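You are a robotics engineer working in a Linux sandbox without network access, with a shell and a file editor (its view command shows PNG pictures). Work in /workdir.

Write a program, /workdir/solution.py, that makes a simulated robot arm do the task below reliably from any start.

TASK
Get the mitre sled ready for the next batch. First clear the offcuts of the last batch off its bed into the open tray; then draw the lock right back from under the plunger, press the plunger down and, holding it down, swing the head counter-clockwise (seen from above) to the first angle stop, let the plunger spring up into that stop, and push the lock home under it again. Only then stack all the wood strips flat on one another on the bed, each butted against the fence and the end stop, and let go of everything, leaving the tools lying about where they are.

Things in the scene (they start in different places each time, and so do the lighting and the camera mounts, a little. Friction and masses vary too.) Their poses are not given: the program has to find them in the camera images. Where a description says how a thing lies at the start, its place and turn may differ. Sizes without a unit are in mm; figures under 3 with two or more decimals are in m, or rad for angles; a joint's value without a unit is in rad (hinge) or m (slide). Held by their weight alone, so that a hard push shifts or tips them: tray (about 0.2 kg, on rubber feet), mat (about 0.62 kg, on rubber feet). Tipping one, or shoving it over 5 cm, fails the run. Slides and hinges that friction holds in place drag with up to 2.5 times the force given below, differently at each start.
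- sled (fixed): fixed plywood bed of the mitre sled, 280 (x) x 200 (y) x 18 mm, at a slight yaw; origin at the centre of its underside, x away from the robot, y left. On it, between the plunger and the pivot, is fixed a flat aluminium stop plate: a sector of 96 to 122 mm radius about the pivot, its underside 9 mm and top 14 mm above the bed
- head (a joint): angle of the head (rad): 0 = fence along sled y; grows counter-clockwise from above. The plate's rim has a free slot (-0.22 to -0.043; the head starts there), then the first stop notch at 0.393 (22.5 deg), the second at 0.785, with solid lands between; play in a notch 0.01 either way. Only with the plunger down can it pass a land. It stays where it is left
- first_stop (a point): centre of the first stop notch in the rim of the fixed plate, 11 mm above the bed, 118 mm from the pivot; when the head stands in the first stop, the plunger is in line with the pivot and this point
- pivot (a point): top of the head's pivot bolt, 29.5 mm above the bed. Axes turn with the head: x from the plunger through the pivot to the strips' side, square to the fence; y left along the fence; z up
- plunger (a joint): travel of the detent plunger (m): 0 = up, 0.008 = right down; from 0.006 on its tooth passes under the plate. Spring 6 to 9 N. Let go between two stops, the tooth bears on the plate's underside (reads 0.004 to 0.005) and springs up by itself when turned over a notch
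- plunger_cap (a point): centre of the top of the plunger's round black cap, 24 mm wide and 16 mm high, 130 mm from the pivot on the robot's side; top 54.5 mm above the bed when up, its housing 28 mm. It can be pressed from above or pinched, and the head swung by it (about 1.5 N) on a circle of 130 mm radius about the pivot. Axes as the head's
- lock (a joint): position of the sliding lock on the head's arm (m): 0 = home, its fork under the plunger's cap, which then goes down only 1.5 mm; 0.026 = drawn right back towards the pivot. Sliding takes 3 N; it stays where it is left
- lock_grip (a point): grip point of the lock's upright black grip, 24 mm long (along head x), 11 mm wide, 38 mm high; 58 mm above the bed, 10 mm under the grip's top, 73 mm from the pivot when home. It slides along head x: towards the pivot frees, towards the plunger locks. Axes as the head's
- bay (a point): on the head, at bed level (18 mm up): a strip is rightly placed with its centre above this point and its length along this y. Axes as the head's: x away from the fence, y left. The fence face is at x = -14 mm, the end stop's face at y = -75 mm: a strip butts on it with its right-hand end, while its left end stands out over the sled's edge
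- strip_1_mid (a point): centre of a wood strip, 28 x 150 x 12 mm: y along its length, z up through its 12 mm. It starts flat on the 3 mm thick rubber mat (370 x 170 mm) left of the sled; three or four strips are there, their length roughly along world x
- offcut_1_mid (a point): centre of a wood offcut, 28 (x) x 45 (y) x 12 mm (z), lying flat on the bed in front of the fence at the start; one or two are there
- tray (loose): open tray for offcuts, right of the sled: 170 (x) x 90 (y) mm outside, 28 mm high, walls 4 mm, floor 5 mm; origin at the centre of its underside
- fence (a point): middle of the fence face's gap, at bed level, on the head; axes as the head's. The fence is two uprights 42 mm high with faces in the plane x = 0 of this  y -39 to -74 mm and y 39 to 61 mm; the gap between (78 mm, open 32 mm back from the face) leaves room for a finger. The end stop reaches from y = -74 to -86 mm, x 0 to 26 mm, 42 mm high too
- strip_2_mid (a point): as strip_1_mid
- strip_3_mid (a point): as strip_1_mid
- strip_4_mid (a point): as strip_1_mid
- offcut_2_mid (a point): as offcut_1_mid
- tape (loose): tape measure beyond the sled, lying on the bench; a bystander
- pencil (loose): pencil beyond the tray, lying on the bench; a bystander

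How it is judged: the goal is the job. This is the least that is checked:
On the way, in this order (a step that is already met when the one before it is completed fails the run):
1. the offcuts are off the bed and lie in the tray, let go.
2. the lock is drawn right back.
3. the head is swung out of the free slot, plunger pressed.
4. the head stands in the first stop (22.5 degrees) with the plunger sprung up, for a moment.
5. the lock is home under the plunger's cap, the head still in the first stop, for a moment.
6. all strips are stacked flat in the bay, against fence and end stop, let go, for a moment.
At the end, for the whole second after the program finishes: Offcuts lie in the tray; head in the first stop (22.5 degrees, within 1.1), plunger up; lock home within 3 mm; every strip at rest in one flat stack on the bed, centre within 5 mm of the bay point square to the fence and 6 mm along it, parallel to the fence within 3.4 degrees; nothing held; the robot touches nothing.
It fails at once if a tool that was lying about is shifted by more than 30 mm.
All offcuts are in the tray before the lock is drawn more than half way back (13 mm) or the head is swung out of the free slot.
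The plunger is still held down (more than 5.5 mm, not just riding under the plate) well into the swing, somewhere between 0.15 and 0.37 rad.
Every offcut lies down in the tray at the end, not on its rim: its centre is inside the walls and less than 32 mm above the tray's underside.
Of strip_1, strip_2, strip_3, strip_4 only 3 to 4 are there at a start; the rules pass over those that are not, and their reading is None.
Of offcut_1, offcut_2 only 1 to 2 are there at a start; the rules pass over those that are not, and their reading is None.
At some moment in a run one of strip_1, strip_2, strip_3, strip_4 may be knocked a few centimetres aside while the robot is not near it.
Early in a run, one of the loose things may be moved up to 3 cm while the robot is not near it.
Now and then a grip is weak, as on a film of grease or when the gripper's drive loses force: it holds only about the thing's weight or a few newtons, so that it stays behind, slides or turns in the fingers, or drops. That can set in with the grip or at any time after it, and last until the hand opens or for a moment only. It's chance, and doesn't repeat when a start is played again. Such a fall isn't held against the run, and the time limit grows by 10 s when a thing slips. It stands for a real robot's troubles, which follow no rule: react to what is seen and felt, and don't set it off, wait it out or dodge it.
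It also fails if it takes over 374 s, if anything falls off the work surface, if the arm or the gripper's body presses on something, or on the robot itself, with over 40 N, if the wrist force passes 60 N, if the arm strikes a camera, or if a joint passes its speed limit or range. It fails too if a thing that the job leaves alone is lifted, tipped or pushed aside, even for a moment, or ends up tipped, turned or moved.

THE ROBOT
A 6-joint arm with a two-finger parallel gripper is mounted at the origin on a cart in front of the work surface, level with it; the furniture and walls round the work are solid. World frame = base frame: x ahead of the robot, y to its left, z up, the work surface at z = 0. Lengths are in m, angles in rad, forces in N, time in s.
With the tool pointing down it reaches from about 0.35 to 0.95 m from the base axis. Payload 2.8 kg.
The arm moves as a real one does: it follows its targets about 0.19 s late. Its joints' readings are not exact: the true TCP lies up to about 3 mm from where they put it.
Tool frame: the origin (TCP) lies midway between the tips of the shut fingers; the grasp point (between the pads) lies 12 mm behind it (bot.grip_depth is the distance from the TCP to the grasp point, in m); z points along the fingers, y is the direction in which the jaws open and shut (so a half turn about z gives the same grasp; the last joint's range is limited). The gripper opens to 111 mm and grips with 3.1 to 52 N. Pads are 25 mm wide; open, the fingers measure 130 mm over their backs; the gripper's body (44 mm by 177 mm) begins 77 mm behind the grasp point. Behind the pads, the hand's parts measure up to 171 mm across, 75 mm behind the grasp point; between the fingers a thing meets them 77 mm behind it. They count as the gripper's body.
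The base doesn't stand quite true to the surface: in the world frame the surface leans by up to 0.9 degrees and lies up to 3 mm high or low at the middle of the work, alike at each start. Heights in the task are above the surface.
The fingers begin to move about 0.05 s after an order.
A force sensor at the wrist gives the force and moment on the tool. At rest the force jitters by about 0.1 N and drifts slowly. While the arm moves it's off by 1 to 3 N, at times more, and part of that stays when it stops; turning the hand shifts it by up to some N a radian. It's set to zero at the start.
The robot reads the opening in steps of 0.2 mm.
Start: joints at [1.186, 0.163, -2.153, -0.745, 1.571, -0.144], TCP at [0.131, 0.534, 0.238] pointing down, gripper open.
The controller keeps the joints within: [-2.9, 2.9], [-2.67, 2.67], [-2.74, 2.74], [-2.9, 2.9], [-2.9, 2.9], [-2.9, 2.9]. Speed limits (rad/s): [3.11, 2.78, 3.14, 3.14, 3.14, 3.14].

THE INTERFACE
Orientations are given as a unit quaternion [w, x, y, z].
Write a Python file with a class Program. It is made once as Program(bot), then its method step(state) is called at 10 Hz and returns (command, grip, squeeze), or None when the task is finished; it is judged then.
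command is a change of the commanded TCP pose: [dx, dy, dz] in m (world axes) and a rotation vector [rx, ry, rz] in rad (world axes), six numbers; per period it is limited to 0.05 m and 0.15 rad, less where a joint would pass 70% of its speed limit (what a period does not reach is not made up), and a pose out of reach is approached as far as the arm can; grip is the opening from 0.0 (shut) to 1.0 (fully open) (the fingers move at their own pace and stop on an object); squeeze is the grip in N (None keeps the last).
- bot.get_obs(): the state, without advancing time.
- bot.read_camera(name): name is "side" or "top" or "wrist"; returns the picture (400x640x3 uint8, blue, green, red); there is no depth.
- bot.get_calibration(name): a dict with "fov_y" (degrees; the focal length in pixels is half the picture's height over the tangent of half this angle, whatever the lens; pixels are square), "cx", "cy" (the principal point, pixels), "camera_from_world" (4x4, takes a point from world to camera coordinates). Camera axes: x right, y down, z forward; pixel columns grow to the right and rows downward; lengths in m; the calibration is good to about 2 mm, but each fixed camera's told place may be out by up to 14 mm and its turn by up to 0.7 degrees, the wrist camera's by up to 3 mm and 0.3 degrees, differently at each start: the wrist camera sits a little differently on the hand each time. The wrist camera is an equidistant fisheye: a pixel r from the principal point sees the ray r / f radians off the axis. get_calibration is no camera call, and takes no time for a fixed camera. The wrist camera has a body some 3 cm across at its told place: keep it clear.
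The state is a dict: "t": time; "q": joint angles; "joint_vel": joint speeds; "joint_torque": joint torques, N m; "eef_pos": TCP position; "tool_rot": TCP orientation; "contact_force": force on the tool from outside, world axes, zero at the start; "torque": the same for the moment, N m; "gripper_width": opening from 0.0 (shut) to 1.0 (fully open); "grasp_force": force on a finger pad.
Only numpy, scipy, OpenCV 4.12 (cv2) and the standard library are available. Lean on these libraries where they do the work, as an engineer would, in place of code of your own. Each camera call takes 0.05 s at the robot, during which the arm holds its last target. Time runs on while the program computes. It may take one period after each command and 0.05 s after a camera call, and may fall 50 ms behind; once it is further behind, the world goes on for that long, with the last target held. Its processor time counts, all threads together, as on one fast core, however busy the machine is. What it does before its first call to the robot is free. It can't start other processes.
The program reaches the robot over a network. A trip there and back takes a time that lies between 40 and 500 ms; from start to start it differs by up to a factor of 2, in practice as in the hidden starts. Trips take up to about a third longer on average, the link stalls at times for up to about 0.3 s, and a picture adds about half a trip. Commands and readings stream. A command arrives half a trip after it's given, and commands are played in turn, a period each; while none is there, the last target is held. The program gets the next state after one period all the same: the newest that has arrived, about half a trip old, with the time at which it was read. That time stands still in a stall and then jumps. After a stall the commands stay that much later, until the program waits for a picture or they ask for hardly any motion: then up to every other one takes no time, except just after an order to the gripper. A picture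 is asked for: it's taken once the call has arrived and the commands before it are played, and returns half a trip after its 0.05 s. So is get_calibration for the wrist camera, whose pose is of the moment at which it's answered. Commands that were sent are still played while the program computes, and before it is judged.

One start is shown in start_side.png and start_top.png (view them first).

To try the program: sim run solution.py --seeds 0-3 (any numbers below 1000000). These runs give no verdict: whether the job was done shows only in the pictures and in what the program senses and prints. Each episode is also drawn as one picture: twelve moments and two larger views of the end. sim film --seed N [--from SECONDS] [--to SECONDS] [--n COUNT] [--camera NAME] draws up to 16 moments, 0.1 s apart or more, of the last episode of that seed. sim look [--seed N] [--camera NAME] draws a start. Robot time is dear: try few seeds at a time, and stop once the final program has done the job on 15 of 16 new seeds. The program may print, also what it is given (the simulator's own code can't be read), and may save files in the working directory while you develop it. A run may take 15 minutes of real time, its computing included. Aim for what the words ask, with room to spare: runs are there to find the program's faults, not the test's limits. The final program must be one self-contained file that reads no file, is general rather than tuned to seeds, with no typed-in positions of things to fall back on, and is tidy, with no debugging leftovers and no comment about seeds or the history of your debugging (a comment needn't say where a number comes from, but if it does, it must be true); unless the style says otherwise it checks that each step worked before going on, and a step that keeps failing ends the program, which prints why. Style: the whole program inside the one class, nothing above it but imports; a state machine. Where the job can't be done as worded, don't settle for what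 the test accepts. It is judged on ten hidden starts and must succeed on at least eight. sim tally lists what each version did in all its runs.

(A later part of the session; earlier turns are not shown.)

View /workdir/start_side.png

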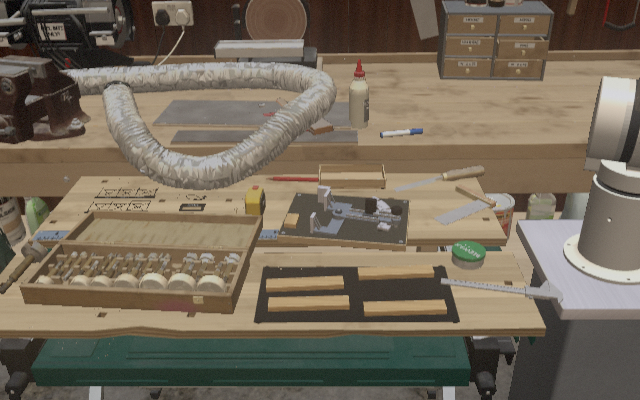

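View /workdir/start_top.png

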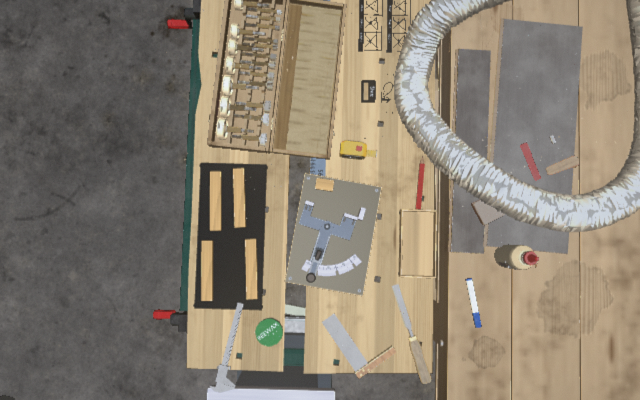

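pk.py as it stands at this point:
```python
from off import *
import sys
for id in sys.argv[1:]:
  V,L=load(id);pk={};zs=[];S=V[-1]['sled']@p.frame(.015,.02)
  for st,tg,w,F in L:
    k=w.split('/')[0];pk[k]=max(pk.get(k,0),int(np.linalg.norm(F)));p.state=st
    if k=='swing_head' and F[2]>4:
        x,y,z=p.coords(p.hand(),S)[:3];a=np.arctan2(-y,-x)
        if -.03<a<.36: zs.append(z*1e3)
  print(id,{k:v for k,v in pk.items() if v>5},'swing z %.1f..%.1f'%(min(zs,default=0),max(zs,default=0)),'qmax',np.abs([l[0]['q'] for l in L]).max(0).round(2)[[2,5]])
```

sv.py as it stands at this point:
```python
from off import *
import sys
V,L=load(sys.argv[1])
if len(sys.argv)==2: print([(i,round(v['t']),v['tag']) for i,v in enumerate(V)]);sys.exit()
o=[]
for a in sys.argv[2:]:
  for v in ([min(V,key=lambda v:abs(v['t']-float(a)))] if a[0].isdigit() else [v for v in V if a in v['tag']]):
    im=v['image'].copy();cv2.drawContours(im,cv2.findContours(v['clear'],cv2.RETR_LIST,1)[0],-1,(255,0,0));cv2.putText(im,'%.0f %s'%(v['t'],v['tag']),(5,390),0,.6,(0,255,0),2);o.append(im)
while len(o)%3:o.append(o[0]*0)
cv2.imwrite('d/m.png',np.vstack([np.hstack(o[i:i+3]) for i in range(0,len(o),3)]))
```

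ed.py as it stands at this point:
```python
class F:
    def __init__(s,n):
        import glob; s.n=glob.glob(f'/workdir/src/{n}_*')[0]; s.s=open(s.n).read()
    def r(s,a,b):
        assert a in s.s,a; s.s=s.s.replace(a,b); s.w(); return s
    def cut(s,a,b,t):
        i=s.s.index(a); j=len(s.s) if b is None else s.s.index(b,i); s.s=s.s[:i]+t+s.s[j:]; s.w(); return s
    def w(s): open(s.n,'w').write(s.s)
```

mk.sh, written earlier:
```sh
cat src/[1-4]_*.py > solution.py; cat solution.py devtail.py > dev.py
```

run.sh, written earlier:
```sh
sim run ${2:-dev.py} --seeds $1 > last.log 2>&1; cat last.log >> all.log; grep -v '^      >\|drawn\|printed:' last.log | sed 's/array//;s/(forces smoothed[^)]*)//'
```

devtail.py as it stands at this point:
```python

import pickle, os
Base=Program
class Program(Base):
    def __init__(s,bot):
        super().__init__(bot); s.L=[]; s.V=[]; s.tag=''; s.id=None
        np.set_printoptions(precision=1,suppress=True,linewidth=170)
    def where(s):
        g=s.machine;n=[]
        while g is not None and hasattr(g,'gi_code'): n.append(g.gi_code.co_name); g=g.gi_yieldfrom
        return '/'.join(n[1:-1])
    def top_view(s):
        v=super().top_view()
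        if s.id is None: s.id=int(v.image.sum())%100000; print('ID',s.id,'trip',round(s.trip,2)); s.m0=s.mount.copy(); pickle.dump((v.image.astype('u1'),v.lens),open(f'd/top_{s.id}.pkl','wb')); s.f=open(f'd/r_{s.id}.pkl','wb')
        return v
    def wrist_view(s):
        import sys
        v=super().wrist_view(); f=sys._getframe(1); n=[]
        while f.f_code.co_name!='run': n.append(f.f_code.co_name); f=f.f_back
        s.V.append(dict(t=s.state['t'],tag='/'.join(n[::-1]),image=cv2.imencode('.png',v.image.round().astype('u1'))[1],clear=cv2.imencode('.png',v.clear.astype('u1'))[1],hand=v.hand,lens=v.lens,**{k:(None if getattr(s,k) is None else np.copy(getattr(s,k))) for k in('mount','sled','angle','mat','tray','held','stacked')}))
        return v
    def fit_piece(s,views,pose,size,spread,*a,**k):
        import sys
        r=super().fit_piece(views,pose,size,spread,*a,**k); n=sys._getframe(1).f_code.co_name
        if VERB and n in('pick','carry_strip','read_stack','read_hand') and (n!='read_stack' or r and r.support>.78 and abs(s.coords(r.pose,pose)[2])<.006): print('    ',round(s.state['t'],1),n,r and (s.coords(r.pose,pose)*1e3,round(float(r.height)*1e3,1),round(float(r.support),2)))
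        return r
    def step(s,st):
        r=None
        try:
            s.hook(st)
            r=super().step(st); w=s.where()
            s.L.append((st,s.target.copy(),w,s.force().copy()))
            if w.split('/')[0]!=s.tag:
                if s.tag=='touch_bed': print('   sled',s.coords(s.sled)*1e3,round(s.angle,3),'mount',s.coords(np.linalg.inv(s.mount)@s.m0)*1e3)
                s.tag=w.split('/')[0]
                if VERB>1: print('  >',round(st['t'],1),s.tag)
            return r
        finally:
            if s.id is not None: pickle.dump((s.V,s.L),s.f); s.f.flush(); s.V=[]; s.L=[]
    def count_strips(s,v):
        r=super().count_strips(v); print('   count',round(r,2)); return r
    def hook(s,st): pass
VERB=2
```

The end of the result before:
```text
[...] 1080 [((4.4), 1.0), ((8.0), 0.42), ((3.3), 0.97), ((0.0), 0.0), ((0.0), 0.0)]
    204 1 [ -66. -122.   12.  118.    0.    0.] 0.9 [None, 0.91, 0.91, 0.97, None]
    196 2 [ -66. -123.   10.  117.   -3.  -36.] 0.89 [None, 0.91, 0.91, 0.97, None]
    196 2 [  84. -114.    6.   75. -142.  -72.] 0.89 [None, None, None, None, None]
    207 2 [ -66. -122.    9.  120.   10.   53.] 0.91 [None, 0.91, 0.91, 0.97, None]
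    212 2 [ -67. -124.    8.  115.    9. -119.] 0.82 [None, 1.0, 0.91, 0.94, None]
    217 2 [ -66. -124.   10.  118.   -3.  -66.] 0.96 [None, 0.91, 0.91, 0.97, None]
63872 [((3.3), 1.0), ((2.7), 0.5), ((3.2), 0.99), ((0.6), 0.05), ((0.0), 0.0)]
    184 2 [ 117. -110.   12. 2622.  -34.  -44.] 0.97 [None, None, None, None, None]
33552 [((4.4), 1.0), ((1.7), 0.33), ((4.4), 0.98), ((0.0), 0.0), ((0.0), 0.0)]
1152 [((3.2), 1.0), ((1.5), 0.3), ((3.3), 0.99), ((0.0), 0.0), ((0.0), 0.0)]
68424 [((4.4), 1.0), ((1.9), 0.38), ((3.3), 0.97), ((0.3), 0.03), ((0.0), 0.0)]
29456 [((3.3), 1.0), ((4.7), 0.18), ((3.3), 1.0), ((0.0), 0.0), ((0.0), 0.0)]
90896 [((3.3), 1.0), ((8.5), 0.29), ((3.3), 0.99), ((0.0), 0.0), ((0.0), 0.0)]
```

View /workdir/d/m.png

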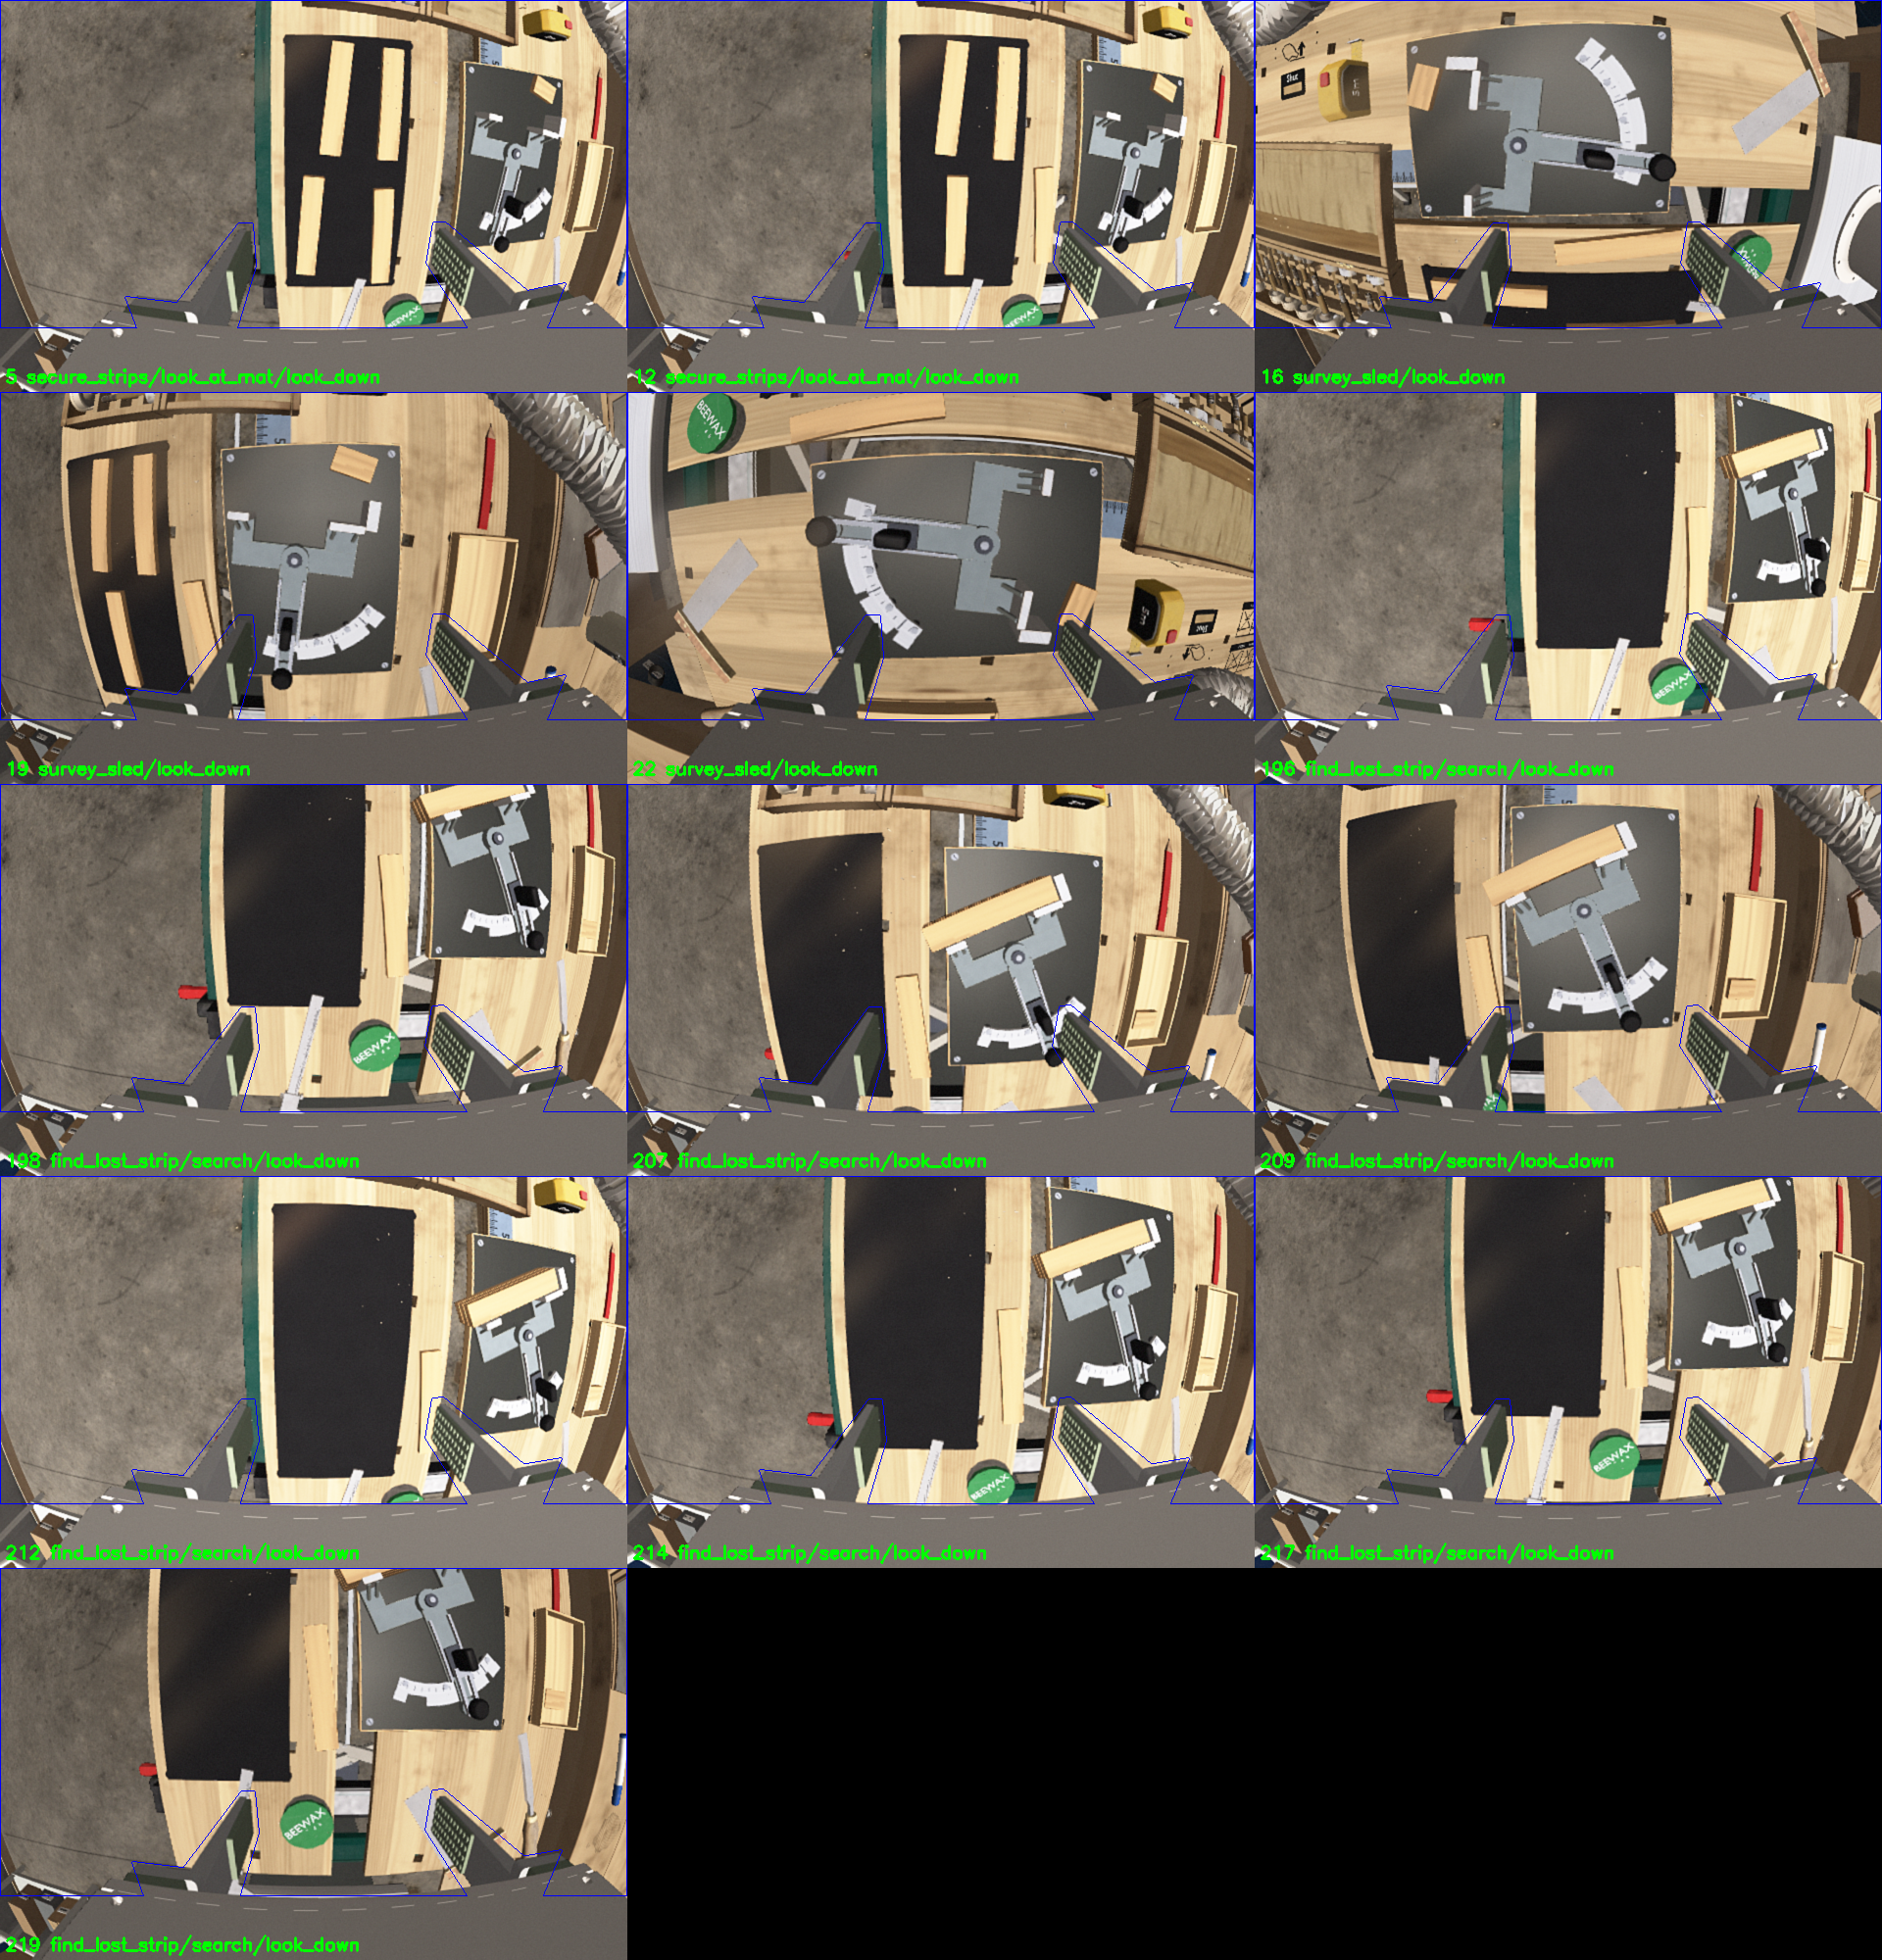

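```bash
cd /workdir && python3 - <<'E' && sh mk.sh && sh run.sh 201 | tail -22 && python3 pk.py 1080 && python3 sv.py 1080 pick_strip
from ed import F
f=F(2)
f.r('''        self.bare_bench = []                        # early pictures, with no stray wood in them
''','''        self.bare_bench = {self.STRIP: [], self.OFFCUT: []}     # early pictures with no such piece astray
''')
f.r('''        self.bare_bench = self.bare_bench or [view]
        self.stock = [piece for piece in self.stock if self.over(piece.pose, self.mat, self.MAT)]
''','''        self.stock = [piece for piece in self.stock if self.over(piece.pose, self.mat, self.MAT)]
        self.bare_bench[self.OFFCUT] = [view]
        if len(self.stock) >= self.strips:
            self.bare_bench[self.STRIP] = [view]
''')
f.r('''        self.bare_bench += views
''','''        self.bare_bench[self.OFFCUT] += views
        if self.count_strips(views[1]) > self.strips:
            self.bare_bench[self.STRIP] += views[:2]
''')
f.r("self.bare_bench.append(view)","self.bare_bench[self.OFFCUT].append(view)")
f.r("for view in self.bare_bench)","for view in self.bare_bench[piece.size])")
f.r('''        return [piece for piece in pieces if piece.height > self.MAT_TOP + 0.005 and not self.is_furniture(piece)]
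''','''        low_ends = [piece.height - abs(piece.pose[2, 0]) * size[0] / 2 for piece in pieces]
        return [piece for piece, z in zip(pieces, low_ends) if z > self.MAT_TOP + 0.003 and not self.is_furniture(piece)]
''')
E
awk 'length>120{print FNR}' solution.py
```

```text
    [ 91.0 s] head at 22.35 degrees, lock at -0.2 mm, plunger at -0.2 mm
         96.3 pick (([-0.5,  1.5, -0.7, -1.5,  0. , -0. ]), -1.1, 1.0)
         105.5 carry_strip (([  0.1,   0.4,  -0.1,   3.3, -21.8,  -0. ]), 63.3, 0.91)
         116.7 read_stack (([-0.2, -0.3,  2.6,  1.4,  0. , -0. ]), 14.6, 1.0)
    [116.7 s] 1 of 4 strips stacked
         121.7 pick (([-0.7,  0.6,  1.7, -3.4,  0. ,  0. ]), -0.2, 1.0)
         130.8 carry_strip (([  0.1,   0.5,  -0.1,  -1.7, -11. ,  -0. ]), 63.4, 0.91)
         130.8 read_stack (([-1.9,  0.2, -0. ,  1.8,  0. ,  0. ]), 12.0, 0.91)
         142.5 read_stack (([-0. , -0.1,  2.9,  1.2,  0. , -0. ]), 26.9, 1.0)
    [142.5 s] 2 of 4 strips stacked
         147.3 pick (([-0.7,  1.6,  1.8, -1.8,  0. ,  0. ]), 0.3, 1.0)
         156.4 carry_strip (([ -0.1,   0.6,  -0.2,  -0.2, -11.8,   0. ]), 63.3, 0.91)
         156.4 read_stack (([-0.9,  0.3, -0.1,  3. ,  0. , -0. ]), 23.9, 0.91)
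         166.6 read_stack (([-0.5, -0.1,  2.7,  1.7,  0. ,  0. ]), 38.7, 1.0)
    [166.6 s] 3 of 4 strips stacked
         171.6 pick (([-0.7,  0.8, -0.8, -4.3,  0. ,  0. ]), -3.9, 0.94)
         181.3 carry_strip (([ 0.6,  0.6, -0.2, -2.3, -8.5, -0. ]), 63.4, 0.91)
         181.3 read_stack (([-1.8,  0.3, -0. ,  2. ,  0. ,  0. ]), 36.0, 0.91)
         190.8 read_stack (([-0.1, -0.5,  1.7,  0. ,  0. , -0. ]), 49.7, 1.0)
    [190.8 s] 4 of 4 strips stacked
    [190.8 s] done: 1 offcut(s) in the tray, head locked, 4 strips stacked
1 run
1080 {'check_tray': 16, 'draw_lock': 27, 'swing_head': 29, 'check_head': 10, 'push_lock': 27, 'lay_strip': 27} swing z 45.8..47.2 qmax [2.55 2.35]
590
```

```bash
cd /workdir && python3 - <<'E' && sh mk.sh && md5sum solution.py && cat > fin.sh <<'S'
from ed import F
F(2).r("zip(pieces, low_ends) if z >","zip(pieces, low_ends)\n                if z >")
E
sim run solution.py --seeds $1 2>&1 | tee -a final3.log | sed 's/(forces smoothed[^)]*)//' | grep -v 'head at -\|printed:\|drawn'
S
sh fin.sh 204-207
```

```text
e4654cfd2341495dcf5f1ece4a0b5be9  solution.py
seed 204: ran (230.97 s, 5.83 s of it while the program computed)
  peaks : {'wrist_N': 29.78, 'joint_speed': 0.41}
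    [109.8 s] head at 22.03 degrees, lock at 25.5 mm, plunger at 3.5 mm
    [118.7 s] head at 22.59 degrees, lock at 25.5 mm, plunger at -0.2 mm
    [127.2 s] head at 22.46 degrees, lock at 0.0 mm, plunger at -1.0 mm
    [153.6 s] 1 of 4 strips stacked
    [179.4 s] 2 of 4 strips stacked
    [204.6 s] 3 of 4 strips stacked
    [229.4 s] 4 of 4 strips stacked
    [229.4 s] done: 2 offcut(s) in the tray, head locked, 4 strips stacked
seed 205: ran (215.77 s, 4.36 s of it while the program computed)
  peaks : {'wrist_N': 38.53, 'joint_speed': 0.42}
    [ 90.3 s] head at 22.04 degrees, lock at 25.8 mm, plunger at 4.3 mm
    [100.4 s] head at 22.65 degrees, lock at 25.8 mm, plunger at 0.3 mm
    [110.0 s] head at 22.31 degrees, lock at -0.2 mm, plunger at 0.0 mm
    [124.0 s] pick_strip: The piece has left the fingers.
    [127.8 s] 0 of 3 strips stacked
    [157.0 s] 1 of 3 strips stacked
    [184.9 s] 2 of 3 strips stacked
    [214.2 s] 3 of 3 strips stacked
    [214.2 s] done: 1 offcut(s) in the tray, head locked, 3 strips stacked
seed 206: ran (209.7 s, 4.11 s of it while the program computed)
  peaks : {'wrist_N': 28.18, 'joint_speed': 0.4}
    [ 84.1 s] head at 22.19 degrees, lock at 26.3 mm, plunger at 3.5 mm
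    [ 93.7 s] head at 22.55 degrees, lock at 26.0 mm, plunger at -0.5 mm
    [102.9 s] head at 22.56 degrees, lock at -0.2 mm, plunger at -0.7 mm
    [131.3 s] 1 of 3 strips stacked
    [158.1 s] 2 of 3 strips stacked
    [208.1 s] 3 of 3 strips stacked
    [208.1 s] done: 1 offcut(s) in the tray, head locked, 3 strips stacked
seed 207: ran (377.44 s, 12.7 s of it while the program computed)
  peaks : {'wrist_N': 39.64, 'joint_speed': 0.41}
    [ 93.4 s] head at 22.55 degrees, lock at 26.0 mm, plunger at -0.2 mm
    [102.8 s] head at 22.56 degrees, lock at -0.7 mm, plunger at 0.5 mm
    [132.6 s] 1 of 3 strips stacked
    [161.0 s] 2 of 3 strips stacked
    [169.7 s] pick_strip: A move has met something in its way.
    [176.4 s] 2 of 3 strips stacked
    [185.1 s] pick_strip: A move has met something in its way.
    [191.6 s] 2 of 3 strips stacked
    [200.4 s] pick_strip: A move has met something in its way.
    [207.0 s] 2 of 3 strips stacked
    [215.8 s] pick_strip: A move has met something in its way.
    [222.5 s] 2 of 3 strips stacked
    [231.2 s] pick_strip: A move has met something in its way.
    [237.9 s] 2 of 3 strips stacked
    [246.7 s] pick_strip: A move has met something in its way.
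    [253.3 s] 2 of 3 strips stacked
    [262.0 s] pick_strip: A move has met something in its way.
    [268.5 s] 2 of 3 strips stacked
    [277.2 s] pick_strip: A move has met something in its way.
    [283.8 s] 2 of 3 strips stacked
    [292.8 s] pick_strip: A move has met something in its way.
    [299.6 s] 2 of 3 strips stacked
    [308.2 s] pick_strip: A move has met something in its way.
    [315.0 s] 2 of 3 strips stacked
    [323.4 s] pick_strip: A move has met something in its way.
    [330.1 s] 2 of 3 strips stacked
    [338.9 s] pick_strip: A move has met something in its way.
    [345.6 s] 2 of 3 strips stacked
    [354.4 s] pick_strip: A move has met something in its way.
    [360.8 s] 2 of 3 strips stacked
    [369.4 s] pick_strip: A move has met something in its way.
    [376.0 s] 2 of 3 strips stacked
    [376.0 s] giving up in choose_strip: no success in 16 tries
4 run
```

View /workdir/pics/film_92_207.png

```bash
cd /workdir && ls pics/*207*; sim tally | tail -1; sed 's/    def hook(s,st): pass/    def hook(s,st):\n        if st["t"]>200: s.machine=iter(())/' dev.py > sec.py; sh run.sh 207 sec.py | tail -32;  ID=$(grep -o 'ID [0-9]*' last.log | cut -d' ' -f2); python3 sv.py $ID choose_strip pick_strip
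```

View /workdir/d/m.png

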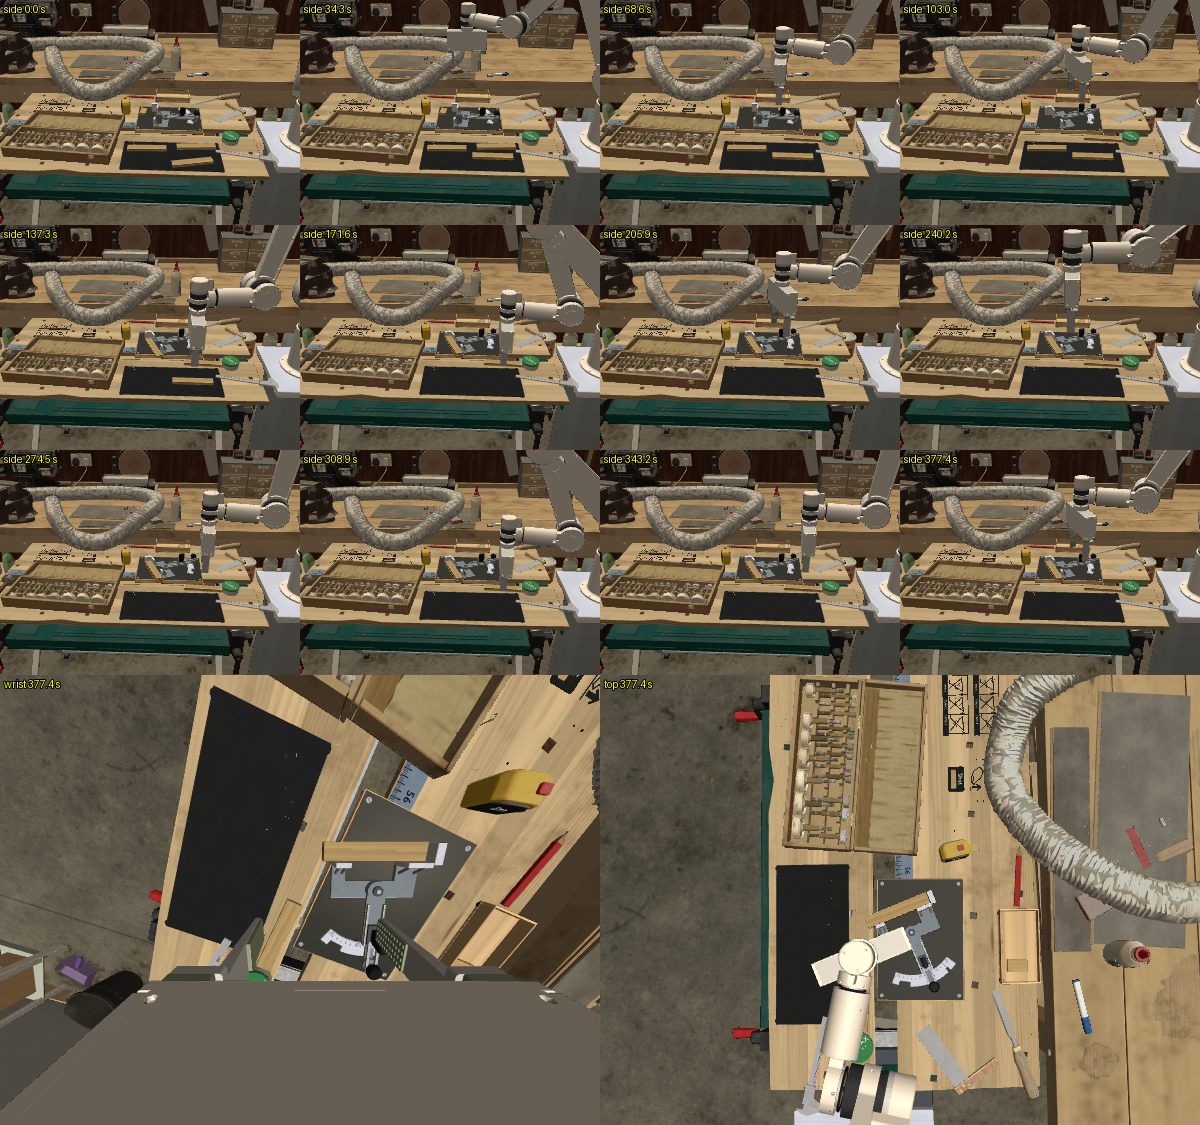

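```text
pics/film_92_207.png
version 22, solution.py as it stands: 4 runs, on seeds 204-207; peak wrist force 40 N, highest fall 0 mm, largest shift of a thing to be left alone 0 mm
seed 207: ran (201.74 s, 4.88 s of it while the program computed)
  peaks : {'wrist_N': 39.14, 'joint_speed': 0.41}
    ID 38280 trip 0.35
       count 3.22
       count 3.62
       sled [ 535.3 -138.    17.9  -22.9    7.9   -3.5] -0.089 mount [-1.5 -0.9  2.5  1.4 -0.2 -1.4]
         39.4 pick (([-0.1,  0.1, -0.6, -5.7,  0. , -0. ]), 11.4, 1.0)
    [ 65.7 s] head at -5.09 degrees, lock at 0.3 mm, plunger at 0.5 mm
    [ 74.8 s] head at -5.09 degrees, lock at 25.5 mm, plunger at 0.5 mm
    [ 90.5 s] head at 22.51 degrees, lock at 25.5 mm, plunger at 0.0 mm
    [ 99.9 s] head at 22.57 degrees, lock at -0.7 mm, plunger at 0.3 mm
         105.7 pick (([-0.4,  1.2, -0.3,  0.5,  0. , -0. ]), -0.6, 1.0)
         116.6 carry_strip (([  0.1,   0.2,  -0. , -10.1,  32.8,   0. ]), 63.5, 0.9)
         129.0 read_stack (([ 0. , -0.2,  0.3,  0.8,  0. ,  0. ]), 12.3, 1.0)
    [129.0 s] 1 of 3 strips stacked
         135.0 pick (([-0.4,  0.2,  1. , -0. ,  0. , -0. ]), -0.1, 1.0)
         145.6 carry_strip (([-0.2,  0.1, -0.1, -0.4, -0.4, -0. ]), 63.4, 0.91)
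         145.6 read_stack (([-1.6, -0.3, -0.1,  1.3,  0. ,  0. ]), 11.9, 0.91)
         156.7 read_stack (([ 0.4, -0.4,  1.3,  1.9,  0. ,  0. ]), 25.3, 1.0)
    [156.7 s] 2 of 3 strips stacked
         162.9 pick (([-1. , -0.4, -0.9,  4.1,  0. ,  0. ]), -4.5, 1.0)
    [165.5 s] pick_strip: A move has met something in its way.
         171.9 read_stack (([ 0.1, -0.5,  0.7, -2.1,  0. ,  0. ]), 24.7, 1.0)
    [171.9 s] 2 of 3 strips stacked
         178.1 pick (([-1.1, -0.5, -1. ,  4.2,  0. ,  0. ]), -4.7, 1.0)
    [180.4 s] pick_strip: A move has met something in its way.
         187.2 read_stack (([ 0.3, -0.3,  0.7,  0.9,  0. ,  0. ]), 24.7, 1.0)
    [187.2 s] 2 of 3 strips stacked
         193.2 pick (([-1. , -0.4, -0.9,  4.1,  0. ,  0. ]), -4.4, 0.99)
    [195.7 s] pick_strip: A move has met something in its way.
1 run
```

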